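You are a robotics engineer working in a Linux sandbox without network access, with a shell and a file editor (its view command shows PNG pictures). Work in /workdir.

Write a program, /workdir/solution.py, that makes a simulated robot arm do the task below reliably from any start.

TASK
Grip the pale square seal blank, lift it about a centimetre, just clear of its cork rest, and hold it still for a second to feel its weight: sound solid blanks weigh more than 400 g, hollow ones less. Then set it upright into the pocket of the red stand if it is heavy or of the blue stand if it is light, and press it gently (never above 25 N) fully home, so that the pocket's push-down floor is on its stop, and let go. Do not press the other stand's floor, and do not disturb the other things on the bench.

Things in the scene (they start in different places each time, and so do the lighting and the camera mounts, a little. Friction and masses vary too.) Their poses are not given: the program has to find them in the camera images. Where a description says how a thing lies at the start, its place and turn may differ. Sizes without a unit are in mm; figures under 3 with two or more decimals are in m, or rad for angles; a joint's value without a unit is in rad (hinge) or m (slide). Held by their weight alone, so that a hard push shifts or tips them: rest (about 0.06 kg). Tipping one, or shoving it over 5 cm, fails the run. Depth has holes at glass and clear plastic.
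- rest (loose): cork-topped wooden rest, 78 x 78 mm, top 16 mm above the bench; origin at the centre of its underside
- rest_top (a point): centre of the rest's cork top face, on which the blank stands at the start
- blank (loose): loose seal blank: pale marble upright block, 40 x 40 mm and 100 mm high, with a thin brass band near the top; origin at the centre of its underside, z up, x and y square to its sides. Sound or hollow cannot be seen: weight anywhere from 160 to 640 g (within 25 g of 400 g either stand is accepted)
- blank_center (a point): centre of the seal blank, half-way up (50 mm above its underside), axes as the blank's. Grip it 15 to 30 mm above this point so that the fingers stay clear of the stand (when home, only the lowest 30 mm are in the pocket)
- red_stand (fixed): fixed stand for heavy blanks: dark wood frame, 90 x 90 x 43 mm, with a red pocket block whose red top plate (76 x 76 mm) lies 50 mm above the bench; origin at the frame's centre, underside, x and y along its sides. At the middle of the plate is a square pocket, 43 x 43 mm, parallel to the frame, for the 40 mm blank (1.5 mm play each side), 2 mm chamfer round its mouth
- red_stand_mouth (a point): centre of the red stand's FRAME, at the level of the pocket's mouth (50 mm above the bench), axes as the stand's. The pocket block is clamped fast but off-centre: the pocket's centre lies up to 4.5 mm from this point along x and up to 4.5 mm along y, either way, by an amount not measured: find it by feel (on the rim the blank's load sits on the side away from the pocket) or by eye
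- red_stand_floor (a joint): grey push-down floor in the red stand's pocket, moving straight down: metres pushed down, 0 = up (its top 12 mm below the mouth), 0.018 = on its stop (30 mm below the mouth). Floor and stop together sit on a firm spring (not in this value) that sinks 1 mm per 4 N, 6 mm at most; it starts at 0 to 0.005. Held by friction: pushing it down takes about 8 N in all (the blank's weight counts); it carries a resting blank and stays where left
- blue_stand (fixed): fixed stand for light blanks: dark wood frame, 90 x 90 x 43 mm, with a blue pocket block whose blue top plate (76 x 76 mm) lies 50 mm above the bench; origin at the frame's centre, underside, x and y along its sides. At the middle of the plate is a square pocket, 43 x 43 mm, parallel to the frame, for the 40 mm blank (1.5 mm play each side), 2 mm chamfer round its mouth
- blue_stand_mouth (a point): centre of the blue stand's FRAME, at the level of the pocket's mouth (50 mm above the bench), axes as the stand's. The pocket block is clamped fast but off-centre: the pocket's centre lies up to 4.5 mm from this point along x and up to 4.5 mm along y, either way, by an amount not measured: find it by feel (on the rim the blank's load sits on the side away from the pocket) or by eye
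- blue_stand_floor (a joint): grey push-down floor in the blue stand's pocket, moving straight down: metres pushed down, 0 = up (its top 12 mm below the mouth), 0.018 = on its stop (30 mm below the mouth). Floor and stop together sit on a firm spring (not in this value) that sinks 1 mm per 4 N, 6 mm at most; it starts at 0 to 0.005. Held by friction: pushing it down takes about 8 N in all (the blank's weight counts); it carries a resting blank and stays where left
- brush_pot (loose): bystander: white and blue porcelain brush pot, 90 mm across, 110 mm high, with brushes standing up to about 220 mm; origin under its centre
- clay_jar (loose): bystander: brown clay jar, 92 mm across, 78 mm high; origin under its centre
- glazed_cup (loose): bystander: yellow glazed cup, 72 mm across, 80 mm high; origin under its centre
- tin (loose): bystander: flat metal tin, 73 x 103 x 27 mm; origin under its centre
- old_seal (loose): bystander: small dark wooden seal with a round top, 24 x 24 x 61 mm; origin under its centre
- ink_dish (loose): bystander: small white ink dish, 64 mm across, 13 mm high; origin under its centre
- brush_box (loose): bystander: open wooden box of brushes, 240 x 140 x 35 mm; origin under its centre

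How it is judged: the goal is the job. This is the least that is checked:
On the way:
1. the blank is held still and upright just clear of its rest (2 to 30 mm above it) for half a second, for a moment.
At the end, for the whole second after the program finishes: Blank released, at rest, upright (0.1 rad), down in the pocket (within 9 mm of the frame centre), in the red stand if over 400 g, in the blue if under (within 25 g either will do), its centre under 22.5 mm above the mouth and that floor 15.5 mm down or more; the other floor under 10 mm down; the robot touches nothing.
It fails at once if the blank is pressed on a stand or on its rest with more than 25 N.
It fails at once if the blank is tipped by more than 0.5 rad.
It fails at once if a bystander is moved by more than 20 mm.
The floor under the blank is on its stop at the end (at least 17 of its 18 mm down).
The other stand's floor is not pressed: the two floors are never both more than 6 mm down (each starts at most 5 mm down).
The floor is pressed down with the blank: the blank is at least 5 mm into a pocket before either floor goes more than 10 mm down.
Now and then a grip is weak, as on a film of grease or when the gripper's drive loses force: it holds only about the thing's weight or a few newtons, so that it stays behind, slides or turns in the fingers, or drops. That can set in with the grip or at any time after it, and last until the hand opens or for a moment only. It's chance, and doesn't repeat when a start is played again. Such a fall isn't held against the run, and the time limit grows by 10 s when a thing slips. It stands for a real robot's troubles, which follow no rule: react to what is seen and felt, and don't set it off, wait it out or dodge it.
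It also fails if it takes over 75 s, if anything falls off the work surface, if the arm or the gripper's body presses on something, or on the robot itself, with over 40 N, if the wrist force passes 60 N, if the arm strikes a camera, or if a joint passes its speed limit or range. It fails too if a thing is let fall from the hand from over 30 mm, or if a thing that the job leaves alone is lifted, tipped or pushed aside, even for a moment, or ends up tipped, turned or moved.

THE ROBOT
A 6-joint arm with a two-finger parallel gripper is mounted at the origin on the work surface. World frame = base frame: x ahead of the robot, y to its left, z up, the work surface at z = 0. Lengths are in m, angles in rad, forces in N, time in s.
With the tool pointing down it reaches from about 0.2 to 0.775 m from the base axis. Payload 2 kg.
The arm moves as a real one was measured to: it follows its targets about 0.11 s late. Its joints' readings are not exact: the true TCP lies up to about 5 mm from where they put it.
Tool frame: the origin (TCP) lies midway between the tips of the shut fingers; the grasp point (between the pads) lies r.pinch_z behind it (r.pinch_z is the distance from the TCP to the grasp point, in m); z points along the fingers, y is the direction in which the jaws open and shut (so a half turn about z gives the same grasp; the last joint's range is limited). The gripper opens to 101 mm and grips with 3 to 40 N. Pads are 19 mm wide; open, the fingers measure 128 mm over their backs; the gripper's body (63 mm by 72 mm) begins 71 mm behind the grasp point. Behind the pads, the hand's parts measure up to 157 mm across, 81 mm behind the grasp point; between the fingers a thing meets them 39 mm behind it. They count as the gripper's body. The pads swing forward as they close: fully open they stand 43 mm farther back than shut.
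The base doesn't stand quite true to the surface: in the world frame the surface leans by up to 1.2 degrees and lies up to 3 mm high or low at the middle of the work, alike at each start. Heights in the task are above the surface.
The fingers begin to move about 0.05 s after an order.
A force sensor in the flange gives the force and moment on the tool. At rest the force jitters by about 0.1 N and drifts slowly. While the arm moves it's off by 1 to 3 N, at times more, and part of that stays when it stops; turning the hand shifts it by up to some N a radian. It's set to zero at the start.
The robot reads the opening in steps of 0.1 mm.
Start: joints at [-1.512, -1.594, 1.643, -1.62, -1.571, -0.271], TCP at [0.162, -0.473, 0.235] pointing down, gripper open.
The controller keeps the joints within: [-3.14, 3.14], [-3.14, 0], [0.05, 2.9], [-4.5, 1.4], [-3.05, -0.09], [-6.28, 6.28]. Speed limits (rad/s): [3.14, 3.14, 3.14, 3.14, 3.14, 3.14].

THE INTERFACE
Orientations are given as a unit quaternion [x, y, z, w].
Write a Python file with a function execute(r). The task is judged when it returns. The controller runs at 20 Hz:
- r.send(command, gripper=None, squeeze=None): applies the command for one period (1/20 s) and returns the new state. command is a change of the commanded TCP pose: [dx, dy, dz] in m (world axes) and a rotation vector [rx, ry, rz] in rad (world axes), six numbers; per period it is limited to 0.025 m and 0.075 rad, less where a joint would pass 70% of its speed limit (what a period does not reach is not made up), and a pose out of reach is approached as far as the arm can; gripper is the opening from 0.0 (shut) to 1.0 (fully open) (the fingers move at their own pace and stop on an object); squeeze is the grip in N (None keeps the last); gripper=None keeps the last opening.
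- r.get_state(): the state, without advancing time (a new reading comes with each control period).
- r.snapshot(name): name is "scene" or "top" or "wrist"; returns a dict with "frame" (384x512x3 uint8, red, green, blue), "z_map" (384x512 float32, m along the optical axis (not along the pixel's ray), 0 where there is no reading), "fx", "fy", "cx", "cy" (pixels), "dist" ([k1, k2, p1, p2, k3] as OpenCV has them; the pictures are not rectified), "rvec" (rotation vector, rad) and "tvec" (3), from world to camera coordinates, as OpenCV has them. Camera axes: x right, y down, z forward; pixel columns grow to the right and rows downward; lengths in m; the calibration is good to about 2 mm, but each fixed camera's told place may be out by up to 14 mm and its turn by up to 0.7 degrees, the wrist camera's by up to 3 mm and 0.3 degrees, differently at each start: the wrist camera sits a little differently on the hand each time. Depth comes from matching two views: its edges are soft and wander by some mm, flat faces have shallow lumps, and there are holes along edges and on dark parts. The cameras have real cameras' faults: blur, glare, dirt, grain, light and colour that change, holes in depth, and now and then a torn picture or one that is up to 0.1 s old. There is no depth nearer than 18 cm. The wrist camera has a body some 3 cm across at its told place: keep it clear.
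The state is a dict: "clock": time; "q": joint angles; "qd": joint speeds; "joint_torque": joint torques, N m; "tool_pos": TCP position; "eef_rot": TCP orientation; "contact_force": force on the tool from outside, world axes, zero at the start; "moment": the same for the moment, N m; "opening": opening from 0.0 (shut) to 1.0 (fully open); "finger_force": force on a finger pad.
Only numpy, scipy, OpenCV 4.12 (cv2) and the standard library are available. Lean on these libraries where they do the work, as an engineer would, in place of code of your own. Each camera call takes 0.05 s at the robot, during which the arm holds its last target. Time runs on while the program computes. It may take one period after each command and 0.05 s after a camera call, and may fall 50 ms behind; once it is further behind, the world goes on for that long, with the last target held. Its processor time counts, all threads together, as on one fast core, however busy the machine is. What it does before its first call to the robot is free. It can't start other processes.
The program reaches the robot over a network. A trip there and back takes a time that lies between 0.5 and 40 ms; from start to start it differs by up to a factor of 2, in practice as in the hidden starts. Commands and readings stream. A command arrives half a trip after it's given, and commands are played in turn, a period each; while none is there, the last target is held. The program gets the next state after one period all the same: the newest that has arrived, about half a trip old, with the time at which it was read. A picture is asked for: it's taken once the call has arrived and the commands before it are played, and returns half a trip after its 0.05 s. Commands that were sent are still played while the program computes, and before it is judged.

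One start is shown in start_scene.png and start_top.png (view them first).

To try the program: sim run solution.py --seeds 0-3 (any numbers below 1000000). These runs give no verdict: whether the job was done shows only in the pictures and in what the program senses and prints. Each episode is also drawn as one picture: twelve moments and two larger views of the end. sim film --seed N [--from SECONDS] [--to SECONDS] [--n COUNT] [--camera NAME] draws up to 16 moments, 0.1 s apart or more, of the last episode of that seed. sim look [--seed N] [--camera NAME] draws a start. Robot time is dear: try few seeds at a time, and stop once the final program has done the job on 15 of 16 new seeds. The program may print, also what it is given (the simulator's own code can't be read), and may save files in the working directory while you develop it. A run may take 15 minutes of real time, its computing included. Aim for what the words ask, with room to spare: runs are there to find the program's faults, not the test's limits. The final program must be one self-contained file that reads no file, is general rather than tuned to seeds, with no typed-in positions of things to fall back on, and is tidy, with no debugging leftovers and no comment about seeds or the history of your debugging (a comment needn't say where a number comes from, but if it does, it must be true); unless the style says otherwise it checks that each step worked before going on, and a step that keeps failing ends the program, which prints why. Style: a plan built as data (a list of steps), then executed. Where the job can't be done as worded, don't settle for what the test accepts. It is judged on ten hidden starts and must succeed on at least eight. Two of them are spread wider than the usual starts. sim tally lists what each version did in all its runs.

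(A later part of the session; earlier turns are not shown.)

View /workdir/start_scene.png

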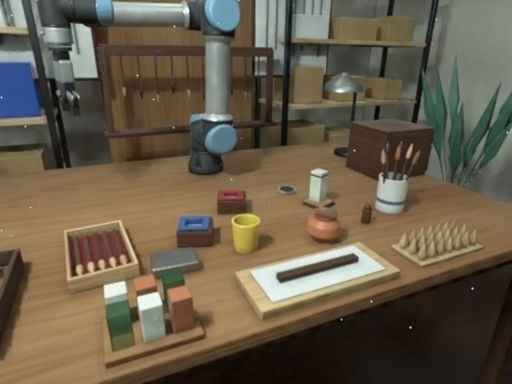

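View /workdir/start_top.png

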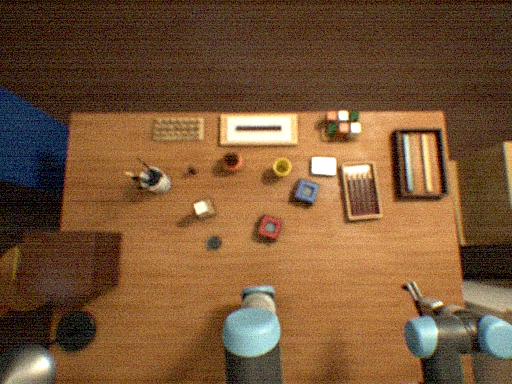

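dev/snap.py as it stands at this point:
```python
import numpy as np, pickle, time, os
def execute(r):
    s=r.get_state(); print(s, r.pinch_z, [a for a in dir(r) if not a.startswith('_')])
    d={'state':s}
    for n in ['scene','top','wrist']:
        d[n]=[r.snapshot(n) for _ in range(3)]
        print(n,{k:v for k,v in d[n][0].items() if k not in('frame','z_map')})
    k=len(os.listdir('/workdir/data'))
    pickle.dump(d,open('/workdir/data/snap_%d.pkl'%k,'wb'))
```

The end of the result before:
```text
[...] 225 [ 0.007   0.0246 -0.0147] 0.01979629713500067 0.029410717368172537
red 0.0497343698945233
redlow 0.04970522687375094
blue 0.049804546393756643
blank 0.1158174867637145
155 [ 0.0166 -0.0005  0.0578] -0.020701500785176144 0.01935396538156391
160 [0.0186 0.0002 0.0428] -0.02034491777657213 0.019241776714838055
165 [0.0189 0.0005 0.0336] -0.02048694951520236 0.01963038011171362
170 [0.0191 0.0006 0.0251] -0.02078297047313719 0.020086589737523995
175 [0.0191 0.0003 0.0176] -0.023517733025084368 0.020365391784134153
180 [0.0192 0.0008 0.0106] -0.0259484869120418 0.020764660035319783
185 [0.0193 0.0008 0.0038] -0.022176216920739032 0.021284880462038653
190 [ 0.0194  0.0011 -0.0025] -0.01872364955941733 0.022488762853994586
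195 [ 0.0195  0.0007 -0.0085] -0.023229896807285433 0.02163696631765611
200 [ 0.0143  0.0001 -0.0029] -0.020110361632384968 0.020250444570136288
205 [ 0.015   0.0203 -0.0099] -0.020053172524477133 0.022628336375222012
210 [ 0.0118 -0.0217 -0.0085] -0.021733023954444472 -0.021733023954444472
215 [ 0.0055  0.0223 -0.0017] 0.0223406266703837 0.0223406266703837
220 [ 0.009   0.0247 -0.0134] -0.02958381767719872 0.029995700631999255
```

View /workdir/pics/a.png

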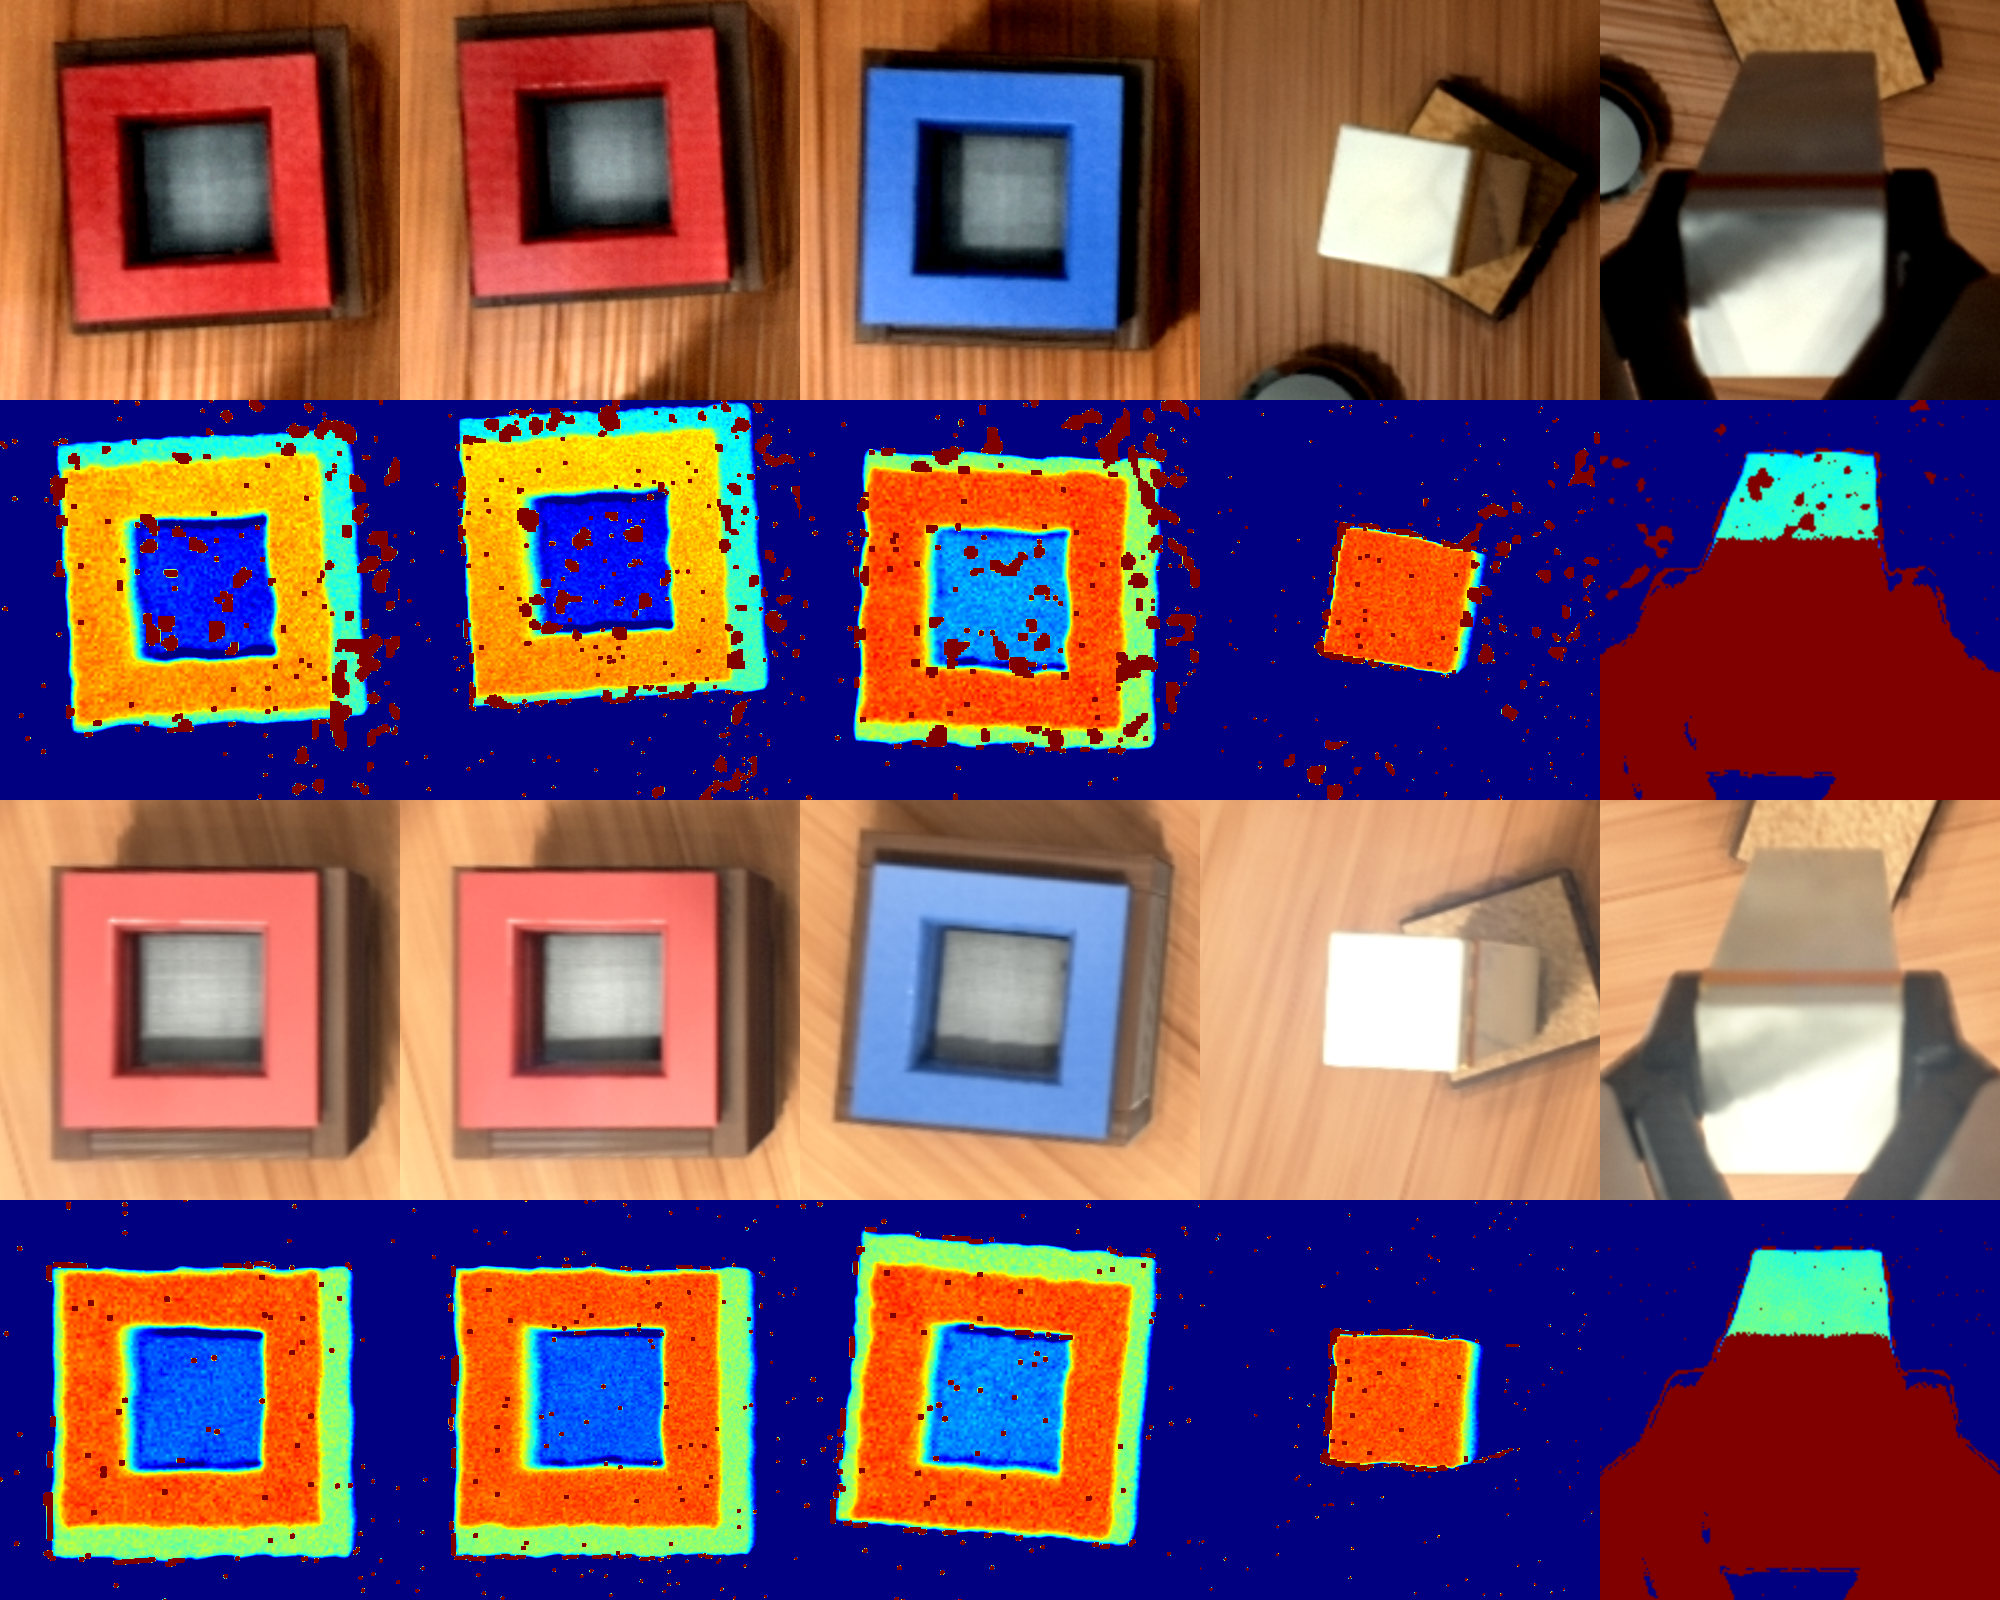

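```bash
cd /workdir; cat > solution.py <<'E'
"""Weigh the seal blank and press it home in the red (heavy) or blue (light) stand.

The job is the list PLAN at the end of this file; execute() works through it.
The overhead camera finds things roughly and the wrist camera measures them. The pocket
and the held blank are measured by the same camera at the same hand yaw, so the error of
the camera's mount cancels.
"""
from dataclasses import dataclass
from typing import Callable, Optional

import cv2
import numpy as np
from scipy import ndimage
from scipy.optimize import least_squares
from scipy.spatial import cKDTree
from scipy.spatial.distance import cdist
from scipy.spatial.transform import Rotation

# Sizes of things (m) and the weight that divides heavy from light (kg).
BLANK_WIDTH, BLANK_HEIGHT = 0.040, 0.100
REST_HEIGHT = 0.016
PLATE_WIDTH, PLATE_HEIGHT = 0.076, 0.050
HOME_DEPTH = 0.030
SPRING_RATE = 4000.0
HEAVY_MASS = 0.400
GRAVITY = 9.81

# The robot.
DT = 0.05
FULL_OPENING = 0.101
REACH = 0.79
# Boxes round the fingers, the knuckles and the camera, in the tool frame:
# x from, x to, half width in y, height of the underside above the TCP.
HAND_BOXES = np.array([[-0.012, 0.012, 0.055, 0.00],
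                       [-0.036, 0.036, 0.080, 0.05],
                       [-0.045, 0.115, 0.040, 0.14]])

# Choices.
OPEN = 0.7              # opening used round the blank
TOUCH_SQUEEZE, SQUEEZE = 10.0, 35.0
TCP_ABOVE_BASE = 0.055  # TCP above the underside of the gripped blank
LIFT = 0.012
PRESS_FORCE = 16.0      # on the pocket's floor, the blank's weight included
MARGIN = 0.02           # kept from obstacles
MAX_FAILURES = 4        # of any one step

UP = np.array([0.0, 0.0, 1.0])


class StepFailed(Exception):
    """A step's own check found that it did not work."""


# ---------------------------------------------------------------- geometry

def heading(rot):
    """Yaw of a frame's x axis."""
    x = rot.apply([1.0, 0.0, 0.0])
    return np.arctan2(x[1], x[0])


def wrap(angle, period=2 * np.pi):
    return (angle + period / 2) % period - period / 2


def pointing_down(yaw, normal=UP):
    """Tool orientation at a yaw, its fingers square to a surface."""
    lean = Rotation.from_rotvec(np.cross(UP, normal))
    return lean * Rotation.from_euler("z", yaw) * Rotation.from_euler("x", np.pi)


@dataclass
class Square:
    """A level square face: the top of the blank or a stand's plate."""
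    centre: np.ndarray
    yaw: float
    normal: np.ndarray

    def hand(self):
        return pointing_down(self.yaw, self.normal)

    def square_up(self, yaw):
        """Of the four equivalent yaws, take the one nearest to that given."""
        self.yaw = yaw + wrap(self.yaw - yaw, np.pi / 2)
        return self


def bounding_rectangle(xy):
    """Centre, side lengths and yaw of the least rectangle round some points."""
    centre, sides, angle = cv2.minAreaRect((xy * 1000).astype(np.float32))
    return np.array(centre) / 1000, np.array(sides) / 1000, np.radians(angle)


# ---------------------------------------------------------------- vision

class View:
    """The median of several pictures from a camera at rest, as points in the world."""

    def __init__(self, r, camera, count=3):
        shots = [r.snapshot(camera) for _ in range(count)]
        self.shot = shot = shots[-1]
        self.frame = np.median([s["frame"] for s in shots], axis=0).astype(np.float32)
        depths = np.sort([s["z_map"] for s in shots], axis=0)
        holes = (depths == 0).sum(axis=0)
        middle = np.minimum([(holes + count - 1) // 2, (holes + count) // 2], count - 1)
        depth = np.take_along_axis(depths, middle, axis=0).mean(axis=0)
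        self.valid = depth > 0
        v, u = np.indices(depth.shape)
        rays = np.dstack([(u - shot["cx"]) / shot["fx"], (v - shot["cy"]) / shot["fy"], np.ones(u.shape)])
        self.to_camera = Rotation.from_rotvec(shot["rvec"]).as_matrix()
        self.points = (rays * depth[..., None] - shot["tvec"]) @ self.to_camera

    def fit_bench(self):
        """Fit the bench's plane; sets its normal and every pixel's height above it."""
        points = self.points[::4, ::4][self.valid[::4, ::4]]
        points = points[np.abs(points[:, 2]) < 0.04]
        if len(points) < 300:
            raise StepFailed("too little of the bench is in view")
        terms = np.c_[points[:, :2], np.ones(len(points))]
        counts, edges = np.histogram(points[:, 2], bins=20, range=(-0.04, 0.04))
        plane = np.array([0.0, 0.0, edges[counts.argmax()] + 0.002])
        for band in (0.008, 0.005, 0.004, 0.003, 0.002, 0.002):
            near = np.abs(points[:, 2] - terms @ plane) < band
            plane = np.linalg.lstsq(terms[near], points[near, 2], rcond=None)[0]
        self.normal = np.r_[-plane[:2], 1.0] / np.linalg.norm(np.r_[plane[:2], 1.0])
        self.height = np.where(self.valid, self.points[..., 2] - self.points[..., :2] @ plane[:2] - plane[2], -1.0)
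        return self

    def colour_at(self, points):
        """Colours at a 2-D array of world points."""
        p = points @ self.to_camera.T + self.shot["tvec"]
        u = p[..., 0] / p[..., 2] * self.shot["fx"] + self.shot["cx"]
        v = p[..., 1] / p[..., 2] * self.shot["fy"] + self.shot["cy"]
        return cv2.remap(self.frame, u.astype(np.float32), v.astype(np.float32), cv2.INTER_LINEAR)

    def within(self, xy, radius):
        return self.valid & (np.linalg.norm(self.points[..., :2] - xy[:2], axis=-1) < radius)


def patches(mask, least):
    """The connected parts of a mask with at least so many pixels, largest first."""
    closed = cv2.morphologyEx(mask.astype(np.uint8), cv2.MORPH_CLOSE, np.ones((3, 3), np.uint8))
    opened = cv2.morphologyEx(closed, cv2.MORPH_OPEN, np.ones((3, 3), np.uint8))
    _, labels, stats, _ = cv2.connectedComponentsWithStats(opened)
    areas = stats[1:, cv2.CC_STAT_AREA]
    return [mask & (labels == i + 1) for i in np.argsort(-areas) if areas[i] >= least]


def spot_stands(view, bench):
    """From overhead: the two rings of plate height round a lower floor, told apart by colour."""
    raised = bench & (view.height > 0.02)
    points, height, colour = view.points[raised], view.height[raised], view.frame[raised]
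    on_plate = np.abs(height - PLATE_HEIGHT + 0.002) < 0.007
    plates, floors = cKDTree(points[on_plate, :2]), cKDTree(points[(height < 0.043), :2])
    spots = floors.data[floors.query_ball_point(floors.data, 0.012, return_length=True) > 12]
    score = (plates.query_ball_point(spots, 0.042, return_length=True)
             - 2 * plates.query_ball_point(spots, 0.018, return_length=True))
    found = []
    for _ in range(2):
        if not len(score) or score.max() < 100:
            raise StepFailed("two stands are not in view")
        spot = spots[score.argmax()]
        score[np.linalg.norm(spots - spot, axis=1) < 0.08] = 0
        centre, _, yaw = bounding_rectangle(plates.data[plates.query_ball_point(spot, 0.062)])
        ring = plates.query_ball_point(spot, 0.038)
        red, _, blue = colour[on_plate][ring].mean(axis=0)
        level = np.median(points[on_plate][ring, 2])
        found.append((red / (red + blue), Square(np.r_[centre, level], yaw, UP)))
    found.sort(key=lambda pair: pair[0])
    return {"blue": found[0][1], "red": found[1][1]}


def spot_blank(view, bench):
    """From overhead: a small flat top at the blank's height, with nothing tall round it."""
    tops = view.points[bench & (np.abs(view.height - REST_HEIGHT - BLANK_HEIGHT) < 0.008)]
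    if not len(tops):
        raise StepFailed("the blank is not in view")
    flat = cKDTree(tops[:, :2])
    tall = cKDTree(view.points[view.valid & (view.height > 0.09)][:, :2])
    around = (tall.query_ball_point(flat.data, 0.06, return_length=True)
              - tall.query_ball_point(flat.data, 0.035, return_length=True))
    score = flat.query_ball_point(flat.data, 0.02, return_length=True) - around
    if score.max() < 30:
        raise StepFailed("the blank is not in view")
    face = tops[flat.query_ball_point(flat.data[score.argmax()], 0.035)]
    centre, _, yaw = bounding_rectangle(face[:, :2])
    return Square(np.r_[centre, np.median(face[:, 2])], yaw, UP)


def measure_square(view, region, width):
    """Find the highest level square face of a width in a region of a wrist view, or None."""
    for level in np.arange(0.18, 0.03, -0.003):
        band = region & (np.abs(view.height - level) < 0.003)
        if band.sum() < 600:
            continue
        level = np.median(view.height[band])
        for patch in patches(region & (np.abs(view.height - level) < 0.0025), 600):
            face = view.points[patch]
            centre, sides, yaw = bounding_rectangle(face[:, :2])
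            if np.abs(sides - width).max() < 0.007:
                z = np.median(face[:, 2] + (face[:, :2] - centre) @ view.normal[:2])
                return sharpen(view, Square(np.r_[centre, z], yaw, view.normal), width)
    return None


def sharpen(view, square, width):
    """Refine a square found in depth by its four edges in the colour picture."""
    along = np.linspace(-0.38, 0.38, 15) * width
    across = np.arange(-0.004, 0.003, 0.0001)
    terms, offsets = [], []
    for side in range(4):
        out, tangent, _ = pointing_down(square.yaw + side * np.pi / 2, square.normal).as_matrix().T
        grid = square.centre + along[:, None, None] * tangent + (width / 2 + across)[None, :, None] * out
        colours = ndimage.gaussian_filter1d(view.colour_at(grid), 0.7, axis=0)
        change = np.linalg.norm(colours - colours[:, :10].mean(axis=1, keepdims=True), axis=-1)
        offsets.append(across[ndimage.gaussian_filter1d(change, 4, axis=1, order=1).argmax(axis=1)])
        terms.append(np.c_[np.tile(out[:2], (len(along), 1)), along, np.ones(len(along))])
    terms, offsets = np.vstack(terms), np.concatenate(offsets)
    fit = least_squares(lambda x: (terms @ x - offsets) * 1000, np.zeros(4), loss="cauchy", f_scale=0.3)
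    if np.median(np.abs(fit.fun)) > 0.5:
        return square
    return Square(square.centre + np.r_[fit.x[:2], 0.0], square.yaw + fit.x[2], square.normal)


@dataclass
class Hold:
    """How the blank sits in the hand."""
    base: np.ndarray  # centre of its underside, tool frame
    swing: float      # its turn about the jaw axis


def measure_hold(view, tcp, rot):
    """Measure the held blank by the side that faces the wrist camera; None if it is not there."""
    x, y, z = np.moveaxis((view.points - tcp) @ rot.as_matrix(), -1, 0)
    near = view.valid & (np.abs(x - BLANK_WIDTH / 2) < 0.04) & (z > 0.005) & (z < 0.11)
    strip = near & (np.abs(y) < 0.013) & (z < 0.04)
    if strip.sum() < 150:
        return None
    xs, zs = x[strip], z[strip]
    offset, slope = least_squares(lambda p: (p[0] + p[1] * zs - xs) * 1000, [np.median(xs), 0.0],
                                  loss="cauchy", f_scale=0.5).x
    faces = patches(near & (np.abs(x - offset - slope * z) < 0.0015) & (np.abs(y) < 0.028), 400)
    if not faces:
        return None
    face = faces[0]
    left, right = np.percentile(y[face & (z > 0.012)], [3, 97])
    bottom = np.percentile(z[face], 99)
    swing = np.arctan(slope)
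    edge = np.array([offset + slope * bottom, (left + right) / 2, bottom])
    return Hold(edge - BLANK_WIDTH / 2 * np.array([np.cos(swing), 0.0, -np.sin(swing)]), swing)


class Obstacles:
    """What stands on the bench, as the highest point in each square centimetre."""

    def __init__(self, points, heights):
        order = np.argsort(-heights)
        _, first = np.unique(np.round(points[order, :2] / 0.01), axis=0, return_index=True)
        self.xy, self.height = points[order[first], :2], heights[order[first]]

    def remove(self, centre, radius):
        keep = np.linalg.norm(self.xy - centre[:2], axis=1) > radius
        self.xy, self.height = self.xy[keep], self.height[keep]

    def roomiest_yaw(self, square, tcp_height):
        """The yaw, square to a face, at which the hand has most room; camera outward if it can be."""
        others = np.linalg.norm(self.xy - square.centre[:2], axis=1) > 0.035
        offsets, heights = self.xy[others] - square.centre[:2], self.height[others]
        outward = np.arctan2(square.centre[1], square.centre[0])

        def merit(yaw):
            x = offsets @ [np.cos(yaw), np.sin(yaw)]
            y = offsets @ [-np.sin(yaw), np.cos(yaw)]
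            room = min(np.linalg.norm(np.maximum([np.maximum(x0 - x, x - x1), np.abs(y) - half,
                                                  tcp_height + under - heights], 0), axis=0).min()
                       for x0, x1, half, under in HAND_BOXES)
            return min(room, 0.035) - 0.004 * abs(yaw - outward)

        return max(outward + wrap(square.yaw - outward + np.arange(4) * np.pi / 2), key=merit)

    def highest_near(self, path, radius):
        return self.height[cdist(self.xy, path[:, :2]).min(axis=1) < radius].max(initial=0.0)

    def passing_height(self, path):
        """The TCP height at which the hand clears everything along a path, at any yaw."""
        return MARGIN + max(self.highest_near(path, np.hypot(x1, half) + MARGIN) - under
                            for _, x1, half, under in HAND_BOXES)


# ---------------------------------------------------------------- the arm

def curve(start, end, bow, shares):
    """Points on the way from start to end, pushed aside by the vector bow half-way."""
    s = np.asarray(shares)[:, None]
    return start + s * (end - start) + 4 * s * (1 - s) * bow


class Arm:
    """Keeps the commanded pose and moves it smoothly."""

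    def __init__(self, r):
        self.r = r
        self.state = r.get_state()
        self.pos = np.array(self.state["tool_pos"])
        self.rot = Rotation.from_quat(self.state["eef_rot"])

    def step(self, pos=None, rot=None, **hand):
        pos = self.pos if pos is None else pos
        rot = self.rot if rot is None else rot
        self.state = self.r.send(np.r_[pos - self.pos, (rot * self.rot.inv()).as_rotvec()], **hand)
        self.pos, self.rot = pos, rot
        return self.state

    def wait(self, seconds, **hand):
        return [self.step(**hand) for _ in range(round(seconds / DT))]

    def mean(self, key, seconds):
        return np.mean([state[key] for state in self.wait(seconds)], axis=0)

    def move(self, pos, rot=None, speed=0.35, bow=np.zeros(3), watch=None):
        """Move with a sinusoidal speed profile; watch() is called each period and may raise."""
        start, start_rot = self.pos, self.rot
        turn = np.zeros(3) if rot is None else (rot * start_rot.inv()).as_rotvec()
        angle = np.linalg.norm(turn)
        if angle > 1.0 and abs(self.state["q"][5] - turn[2]) > 5.0:  # go the other way round
            turn, angle = turn * (1 - 2 * np.pi / angle), 2 * np.pi - angle
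        length = np.linalg.norm(pos - start) + 2 * np.linalg.norm(bow)
        if length < 1e-4 and angle < 1e-3:
            return
        seconds = max(np.pi / 2 * length / speed, np.pi / 2 * angle / 1.3, 0.3, 2 * np.sqrt(length))
        periods = int(np.ceil(seconds / DT))
        shares = 0.5 - 0.5 * np.cos(np.pi * np.arange(1, periods + 1) / periods)
        for share, point in zip(shares, curve(start, pos, bow, shares)):
            self.step(point, Rotation.from_rotvec(share * turn) * start_rot)
            if watch:
                watch()

    def settle(self):
        """Let the arm come to rest, and make up anything that the controller left out."""
        self.wait(0.3)
        pos, rot = np.array(self.state["tool_pos"]), Rotation.from_quat(self.state["eef_rot"])
        if np.linalg.norm(pos - self.pos) > 0.001 or (rot * self.rot.inv()).magnitude() > 0.005:
            goal, goal_rot = self.pos, self.rot
            self.wait(0.2)
            self.pos, self.rot = np.array(self.state["tool_pos"]), Rotation.from_quat(self.state["eef_rot"])
            self.move(goal, goal_rot)
            self.wait(0.3)

    def bump_guard(self, limit):
        """A watch that backs off and fails if the hand is pushed up by more than a limit."""
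        zero = self.state["contact_force"][2]

        def watch():
            if self.state["contact_force"][2] - zero > limit:
                self.step(self.state["tool_pos"] + 0.002 * UP)
                raise StepFailed("the hand met something on its way down")
        return watch

    def gap(self):
        return self.state["opening"] * FULL_OPENING

    def look(self):
        self.settle()
        return View(self.r, "wrist")


# ---------------------------------------------------------------- the steps

class Job:
    """What is known so far, and the steps that act on it."""

    def __init__(self, r):
        self.r = r
        self.arm = Arm(r)
        self.obstacles = None
        self.stands = {}     # colour: the plate, whose middle is the pocket's mouth
        self.blank = None    # its top face, where it was last seen standing
        self.hold = None
        self.jaw_y = 0.0     # where the wrist camera sees the middle of the jaws
        self.tare = None     # shoulder torque with the hand empty
        self.mass = None
        self.hanging = None  # wrist force with the blank hanging free
        self.nudge = np.zeros(3)

    @property
    def stand(self):
        return self.stands["red" if self.mass > HEAVY_MASS else "blue"]

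    def unweighed(self):
        return self.mass is None

    def outside_pocket(self):
        if self.unweighed():
            return True
        offset = self.blank.centre - self.stand.centre
        return np.linalg.norm(offset[:2]) > 0.008 or offset[2] > BLANK_HEIGHT - 0.004

    def travel(self, pos, rot):
        """Take the empty hand over everything to a pose."""
        arm = self.arm
        path = curve(arm.pos, pos, 0.0, np.linspace(0, 1, 40))
        level = max(self.obstacles.passing_height(path), REST_HEIGHT + BLANK_HEIGHT + 2 * MARGIN)
        if arm.pos[2] < level:
            arm.move(np.r_[arm.pos[:2], level])
        arm.move(np.r_[pos[:2], max(pos[2], level)], rot)
        arm.move(pos)

    def look_at_hold(self):
        """Check that the blank is still in the hand and measure how it sits."""
        arm = self.arm
        self.hold = measure_hold(arm.look(), arm.pos, arm.rot)
        self.feel_grip()
        if self.hold is None:
            raise StepFailed("the blank is not seen in the hand")
        self.jaw_y = self.hold.base[1]
        print("hold", self.hold)

    def feel_grip(self):
        if self.arm.gap() < BLANK_WIDTH - 0.005:
            raise StepFailed("the blank has left the fingers")

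    def survey(self):
        self.arm.step(gripper=OPEN)
        view = View(self.r, "top").fit_bench()
        radius = np.linalg.norm(view.points[..., :2], axis=-1)
        ahead = view.valid & (view.points[..., 0] > 0.1) & (radius > 0.2) & (view.height < 0.25)
        self.stands = spot_stands(view, ahead & (radius < REACH))
        self.blank = spot_blank(view, ahead & (radius < REACH))
        standing = ahead & (radius < REACH + 0.2) & (view.height > 0.010)
        self.obstacles = Obstacles(view.points[standing], view.height[standing])
        for stand in self.stands.values():
            stand.yaw = self.obstacles.roomiest_yaw(stand, PLATE_HEIGHT - HOME_DEPTH + TCP_ABOVE_BASE)
        self.obstacles.remove(self.blank.centre, 0.045)
        self.rough = {colour: stand.centre for colour, stand in self.stands.items()}

    def measure_pocket(self, colour):
        rough = self.stands[colour]
        self.travel(rough.centre + 0.115 * UP, rough.hand())
        view = self.arm.look().fit_bench()
        region = view.within(rough.centre, 0.09) & (np.abs(view.height - PLATE_HEIGHT) < 0.006)
        plate = measure_square(view, region, PLATE_WIDTH)
        if plate is None:
            raise StepFailed(f"the {colour} plate is not seen")
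        self.stands[colour] = plate.square_up(rough.yaw)
        self.obstacles.xy = self.obstacles.xy + (plate.centre - rough.centre)[:2] / len(self.stands)
        print(colour, plate, rough.centre)

    def measure_blank(self):
        rough = self.blank
        if self.outside_pocket():
            rough.yaw = self.obstacles.roomiest_yaw(rough, rough.centre[2] - BLANK_HEIGHT + TCP_ABOVE_BASE)
        self.travel(rough.centre + 0.06 * UP, rough.hand())
        view = self.arm.look().fit_bench()
        top = measure_square(view, view.within(rough.centre, 0.07) & (view.height > 0.09), BLANK_WIDTH)
        if top is None:
            raise StepFailed("the blank is not seen standing there")
        self.blank = top.square_up(rough.yaw)
        print("blank", top)

    def grip(self):
        arm, top = self.arm, self.blank
        above = top.centre - top.hand().apply([0.0, self.jaw_y, 0.0])
        grasp = above - (BLANK_HEIGHT - TCP_ABOVE_BASE) * top.normal
        arm.move(above + 0.02 * top.normal, top.hand())
        arm.move(grasp + LIFT * top.normal, speed=0.1, watch=arm.bump_guard(10.0))
        if self.unweighed():
            arm.wait(0.3)
            self.tare = arm.mean("joint_torque", 1.0)[1]
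        arm.move(grasp, speed=0.05)
        arm.wait(0.2)
        self.hanging = arm.mean("contact_force", 0.2)
        arm.wait(0.6, gripper=0.0, squeeze=TOUCH_SQUEEZE)
        arm.wait(0.3, squeeze=SQUEEZE)
        if abs(arm.gap() - BLANK_WIDTH) > 0.003:
            raise StepFailed(f"the fingers stopped {arm.gap() * 1000:.0f} mm apart")
        if not self.outside_pocket():
            self.hanging = self.hanging - self.mass * GRAVITY * UP

    def lift(self):
        self.arm.move(self.arm.pos + LIFT * self.blank.normal, speed=0.03)
        self.check_lifted()

    def check_lifted(self):
        self.look_at_hold()
        if self.hold.base[2] > TCP_ABOVE_BASE + 0.005 or abs(self.hold.swing) > 0.06:
            raise StepFailed("the blank slid in the fingers")

    def weigh(self):
        """Weigh by the shoulder's torque, which, unlike the wrist sensor, a move leaves no offset in."""
        arm = self.arm
        torques = np.array([state["joint_torque"][1] for state in arm.wait(1.2)])
        self.check_lifted()
        turn = arm.state["q"][0]
        lever = abs(arm.pos[:2] @ [np.cos(turn), np.sin(turn)])
        early, late = (np.abs(part.mean() - self.tare) / lever / GRAVITY for part in np.array_split(torques, 2))
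        mass = (early + late) / 2
        if abs(early - late) > 0.03 or not 0.12 < mass < 0.72:
            raise StepFailed(f"the weight is unsteady or out of range ({early:.3f}, {late:.3f} kg)")
        self.mass = mass
        print(f"The blank weighs {mass * 1000:.0f} g: {'red' if mass > HEAVY_MASS else 'blue'} stand.")

    def carry(self):
        """Carry the blank to above the pocket, low and round other things where there is room."""
        arm, stand, obstacles = self.arm, self.stand, self.obstacles
        start, end = arm.pos * [1, 1, 0], stand.centre * [1, 1, 0]
        aside = np.cross(UP, end - start) / max(np.linalg.norm(end - start), 0.1)

        def route(bow):
            path = curve(start, end, bow, np.linspace(0, 1, 30))
            away = path[np.linalg.norm(path - end, axis=1) > 0.11]
            crossed = obstacles.highest_near(away, 0.045) if len(away) else 0.0
            radius = np.linalg.norm(path, axis=1)
            awkward = radius.min() < 0.28 or radius.max() > max(0.72, radius[0], radius[-1])
            level = max(obstacles.passing_height(path), arm.pos[2],
                        max(obstacles.highest_near(path, 0.05), stand.centre[2]) + MARGIN + TCP_ABOVE_BASE)
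            return np.linalg.norm(bow) + 4 * crossed + 2 * level + awkward, level, bow

        _, level, bow = min((route(aside * b) for b in np.linspace(-0.18, 0.18, 13)), key=lambda option: option[0])
        print("route", level, bow)
        arm.move(start + level * UP, speed=0.15, watch=self.feel_grip)
        arm.move(end + level * UP, stand.hand(), speed=0.25, bow=bow, watch=self.feel_grip)
        arm.move(stand.centre + (TCP_ABOVE_BASE + MARGIN) * stand.normal, speed=0.15, watch=self.feel_grip)

    def pose_over_pocket(self, height):
        """The tool pose that holds the blank upright, its underside at a height above the mouth."""
        swing = self.hold.swing if abs(self.hold.swing) > 0.025 else 0.0
        rot = self.stand.hand() * Rotation.from_euler("y", -swing)
        return self.stand.centre + self.nudge + height * self.stand.normal - rot.apply(self.hold.base), rot

    def depth(self):
        """How far the held blank's underside is below the mouth."""
        base = self.arm.state["tool_pos"] + self.arm.rot.apply(self.hold.base)
        return (self.stand.centre - base) @ self.stand.normal

    def push(self, speed):
        """Go down for one period, giving way to sideways forces; returns the force on the blank."""
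        arm = self.arm
        force = arm.state["contact_force"] - self.hanging
        sideways = force * [1, 1, 0]
        size = np.linalg.norm(sideways)
        give = sideways / max(size, 1e-6) * np.clip(size - 2.0, 0.0, 8.0) * 0.0005
        arm.step(arm.pos + (give - speed * self.stand.normal) * DT)
        self.feel_grip()
        return arm.state["contact_force"] - self.hanging

    def insert(self):
        arm = self.arm
        self.look_at_hold()
        arm.move(*self.pose_over_pocket(0.005), speed=0.04, watch=self.feel_grip)
        arm.wait(0.2)
        self.hanging = arm.mean("contact_force", 0.3)
        while self.depth() < 0.008:
            force = self.push(0.004 if self.depth() < 0.004 else 0.008)
            if force[2] > 6.0:
                arm.step(arm.state["tool_pos"] + 0.001 * UP)
                arm.move(arm.pos + MARGIN * UP, speed=0.05)
                raise StepFailed("the blank caught on the rim")

    def press(self):
        arm = self.arm
        loads = [0.0, 0.0]
        deadline = arm.state["clock"] + 9.0
        while np.mean(loads[-3:]) < PRESS_FORCE:
            if self.depth() > HOME_DEPTH + 0.012 or arm.state["clock"] > deadline:
                raise StepFailed("the fingers slid down the blank")
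            speed = np.clip((PRESS_FORCE + 2.0 - np.mean(loads[-2:])) * 0.0007, 0.0, 0.008)
            loads.append(self.push(speed)[2])
        arm.wait(0.3)
        print("pressed", self.depth(), arm.state["contact_force"] - self.hanging)
        arm.move(arm.pos + (PRESS_FORCE - self.mass * GRAVITY) / SPRING_RATE * self.stand.normal, speed=0.01)

    def let_go(self):
        arm = self.arm
        arm.wait(0.6, gripper=OPEN)
        if arm.gap() < BLANK_WIDTH + 0.015:
            raise StepFailed("the fingers did not open")
        arm.move(arm.pos + 0.07 * UP, speed=0.15)

    def check_home(self):
        stand = self.stand
        self.blank = Square(stand.centre + (BLANK_HEIGHT - HOME_DEPTH) * stand.normal, stand.yaw, stand.normal)
        self.measure_blank()
        depth = BLANK_HEIGHT - (self.blank.centre - stand.centre) @ stand.normal
        print("home", depth, HOME_DEPTH + self.mass * GRAVITY / SPRING_RATE, self.blank.centre - stand.centre)
        if self.outside_pocket() or depth < HOME_DEPTH + self.mass * GRAVITY / SPRING_RATE - 0.001:
            raise StepFailed(f"the blank is only {depth * 1000:.1f} mm in")


# ---------------------------------------------------------------- the plan

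@dataclass
class Step:
    name: str
    action: Callable
    args: tuple = ()
    only_if: Optional[Callable] = None
    retry_from: Optional[str] = None


PLAN = [
    Step("survey the bench", Job.survey),
    Step("measure the red pocket", Job.measure_pocket, ("red",)),
    Step("measure the blue pocket", Job.measure_pocket, ("blue",)),
    Step("measure the blank", Job.measure_blank),
    Step("grip", Job.grip),
    Step("lift", Job.lift, only_if=Job.outside_pocket),
    Step("weigh", Job.weigh, only_if=Job.unweighed),
    Step("carry", Job.carry, only_if=Job.outside_pocket),
    Step("insert", Job.insert, only_if=Job.outside_pocket),
    Step("press home", Job.press),
    Step("let go", Job.let_go),
    Step("check that it is home", Job.check_home),
]


def execute(r):
    job = Job(r)
    for step in PLAN:
        print(f"{job.arm.state['clock']:.1f} s: {step.name}")
        try:
            if step.only_if is None or step.only_if(job):
                step.action(job, *step.args)
        except StepFailed as why:
            print("failed", why)
            job.arm.wait(1.0)
            return
E
cat > dev/rec.py <<'E'

_execute=execute
class _Rec:
    def __init__(s,r): s.r=r; s.log=[]; s.shots=[]; s.marks=[]; s.pinch_z=r.pinch_z
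    def get_state(s): return s.r.get_state()
    def send(s,c,**k):
        st=s.r.send(c,**k); s.log.append(st); return st
    def snapshot(s,n):
        x=s.r.snapshot(n); s.shots.append((n,s.r.get_state(),x)); return x
def execute(r):
    import pickle,os,builtins
    np.set_printoptions(precision=4,suppress=True,linewidth=200)
    q=_Rec(r)
    def pr(*a):
        q.marks.append((r.get_state()['clock'],' '.join(map(str,a)))); builtins.print(*a)
    globals()['print']=pr
    try: _execute(q)
    finally:
        k=len([f for f in os.listdir('/workdir/data') if f.startswith('run')]); builtins.print('log',k)
        pickle.dump((q.log,q.shots,q.marks),open(f'/workdir/data/run{k}.pkl','wb'))
E
cat > dev/t1.py <<'E'
import sys,pickle,time; sys.path.insert(0,'/workdir')
from solution import *
np.set_printoptions(precision=4,suppress=True,linewidth=200)
class F:
    def __init__(s,x): s.x=iter(x)
    def snapshot(s,n): return next(s.x)
for i in range(8):
    t=time.time(); view=View(F(pickle.load(open(f'/workdir/data/snap_{i}.pkl','rb'))['top']),'top').fit_bench()
    radius = np.linalg.norm(view.points[..., :2], axis=-1)
    a = view.valid & (view.points[..., 0] > 0.1) & (radius > 0.2) & (view.height < 0.25)&(radius<REACH)
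    s=spot_stands(view,a); b=spot_blank(view,a); print([(x.centre,round(x.yaw,2)) for x in (s['blue'],s['red'],b)],time.time()-t)
for k in range(2):
    o,log,snaps=pickle.load(open(f'/workdir/data/e1_{k}.pkl','rb'))
    for tag,st,x in snaps:
        t=time.time(); v=View(F(x),'wrist').fit_bench()
        if tag.startswith('held'): print(tag,measure_hold(v,st['tool_pos'],Rotation.from_quat(st['eef_rot'])),time.time()-t); continue
        import solution
        w=.04 if tag=='blank' else .076; reg=v.within(st['tool_pos'],.08)&(v.height>.09 if tag=='blank' else abs(v.height-.05)<.006)
        q=measure_square(v,reg,w); dt=time.time()-t; sh=solution.sharpen; solution.sharpen=lambda v,s,w:s; q0=measure_square(v,reg,w); solution.sharpen=sh
        q2=sh(v,q,w)
        print(tag,q.centre,round(q.yaw,4),q.normal,'depth only',q0.centre-q.centre,round(q0.yaw-q.yaw,4),'again',q2.centre-q.centre,round(q2.yaw-q.yaw,4),round(dt,2))
E
python3 dev/t1.py
```

```text
[(array([0.4631, 0.0904, 0.0564]), np.float64(0.95)), (array([0.5729, 0.2148, 0.0552]), np.float64(0.3)), (array([ 0.4973, -0.265 ,  0.1239]), np.float64(1.37))] 0.07032418251037598
[(array([0.5907, 0.0003, 0.0522]), np.float64(0.02)), (array([ 0.6493, -0.2025,  0.0553]), np.float64(1.18)), (array([0.5411, 0.2399, 0.1163]), np.float64(1.42))] 0.06108665466308594
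[(array([ 0.6176, -0.0306,  0.0381]), np.float64(0.06)), (array([ 0.6068, -0.2667,  0.037 ]), np.float64(1.44)), (array([0.4399, 0.1279, 0.107 ]), np.float64(1.57))] 0.05360722541809082
[(array([ 0.4942, -0.1539,  0.0337]), np.float64(0.0)), (array([0.4931, 0.3205, 0.0317]), np.float64(1.16)), (array([ 0.6687, -0.0097,  0.0967]), np.float64(1.57))] 0.05087113380432129
[(array([ 0.4945, -0.2228,  0.0574]), np.float64(1.2)), (array([0.4589, 0.2781, 0.0563]), np.float64(1.04)), (array([ 0.4821, -0.0878,  0.124 ]), np.float64(1.56))] 0.05212688446044922
[(array([0.5409, 0.3567, 0.046 ]), np.float64(0.46)), (array([0.5526, 0.0041, 0.0496]), np.float64(1.34)), (array([ 0.5447, -0.1705,  0.1184]), np.float64(1.14))] 0.05864715576171875
[(array([0.5093, 0.1342, 0.0405]), np.float64(1.25)), (array([ 0.573 , -0.0044,  0.0414]), np.float64(1.03)), (array([ 0.5233, -0.2032,  0.109 ]), np.float64(1.19))] 0.0579838752746582
[(array([0.4939, 0.0413, 0.0481]), np.float64(1.3)), (array([0.5326, 0.3368, 0.0458]), np.float64(0.38)), (array([ 0.4458, -0.2674,  0.1171]), np.float64(0.28))] 0.05635786056518555
red [ 0.6097 -0.2789  0.0479] 1.4762 [ 0.0136 -0.0007  0.9999] depth only [ 0.0001 -0.0004  0.    ] -0.0038 again [-0.  0.  0.] 0.0002 0.08
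red90 [ 0.6086 -0.2834  0.0479] 1.4747 [0.0134 0.0026 0.9999] depth only [ 0.0003 -0.      0.    ] 0.0011 again [0. 0. 0.] -0.0006 0.06
red-90 [ 0.6141 -0.2799  0.0479] 1.4763 [ 0.0103 -0.0009  0.9999] depth only [0.     0.0005 0.    ] -0.0055 again [ 0. -0.  0.] 0.0007 0.05
redlow [ 0.6101 -0.2791  0.0481] 1.4745 [ 0.0137 -0.0005  0.9999] depth only [-0.0007 -0.0004  0.    ] -0.0003 again [-0. -0.  0.] 0.0012 0.05
blue [ 0.6218 -0.0435  0.0468] 0.0555 [0.015  0.0016 0.9999] depth only [-0.0003 -0.0006  0.    ] 0.0048 again [ 0. -0.  0.] 0.0007 0.05
blank [0.4465 0.1153 0.1136] 0.1792 [0.0157 0.0033 0.9999] depth only [ 0.0008 -0.0003  0.    ] 0.0068 again [ 0. -0.  0.] 0.0007 0.04
held Hold(base=array([-0.0025, -0.0011,  0.0651]), swing=np.float64(-0.015526787332805063)) 0.036698102951049805
heldhigh Hold(base=array([-0.0022, -0.0017,  0.0525]), swing=np.float64(-0.012693174687927258)) 0.03794717788696289
red [0.5588 0.2117 0.0471] 0.2871 [0.0162 0.0021 0.9999] depth only [-0.0003 -0.0001  0.    ] -0.002 again [-0. -0.  0.] -0.0007 0.05
red90 [0.5612 0.2098 0.0471] 0.287 [0.0172 0.0085 0.9998] depth only [-0.0001  0.0004  0.    ] 0.0019 again [ 0. -0.  0.] 0.0001 0.05
red-90 [0.5604 0.214  0.047 ] 0.2871 [0.0099 0.0033 0.9999] depth only [-0.0004  0.0005  0.    ] 0.0115 again [-0. -0.  0.] -0.0006 0.05
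redlow [0.5592 0.2115 0.0471] 0.287 [0.0162 0.0021 0.9999] depth only [-0.0005 -0.0001  0.    ] 0.0041 again [-0. -0.  0.] -0.0003 0.05
blue [0.4497 0.0905 0.0489] 0.9865 [0.0183 0.0025 0.9998] depth only [-0.0001 -0.0001  0.    ] -0.0012 again [ 0. -0.  0.] -0.0001 0.05
blank [ 0.49   -0.2666  0.1161] 1.3621 [ 0.0118 -0.0044  0.9999] depth only [ 0.0002 -0.0005  0.    ] 0.0025 again [0. 0. 0.] 0.0009 0.04
held Hold(base=array([-0.0016,  0.0005,  0.0651]), swing=np.float64(-0.014577090286578637)) 0.0370941162109375
heldhigh Hold(base=array([-0.0013,  0.0008,  0.0528]), swing=np.float64(-0.011915051663660966)) 0.03654074668884277
```

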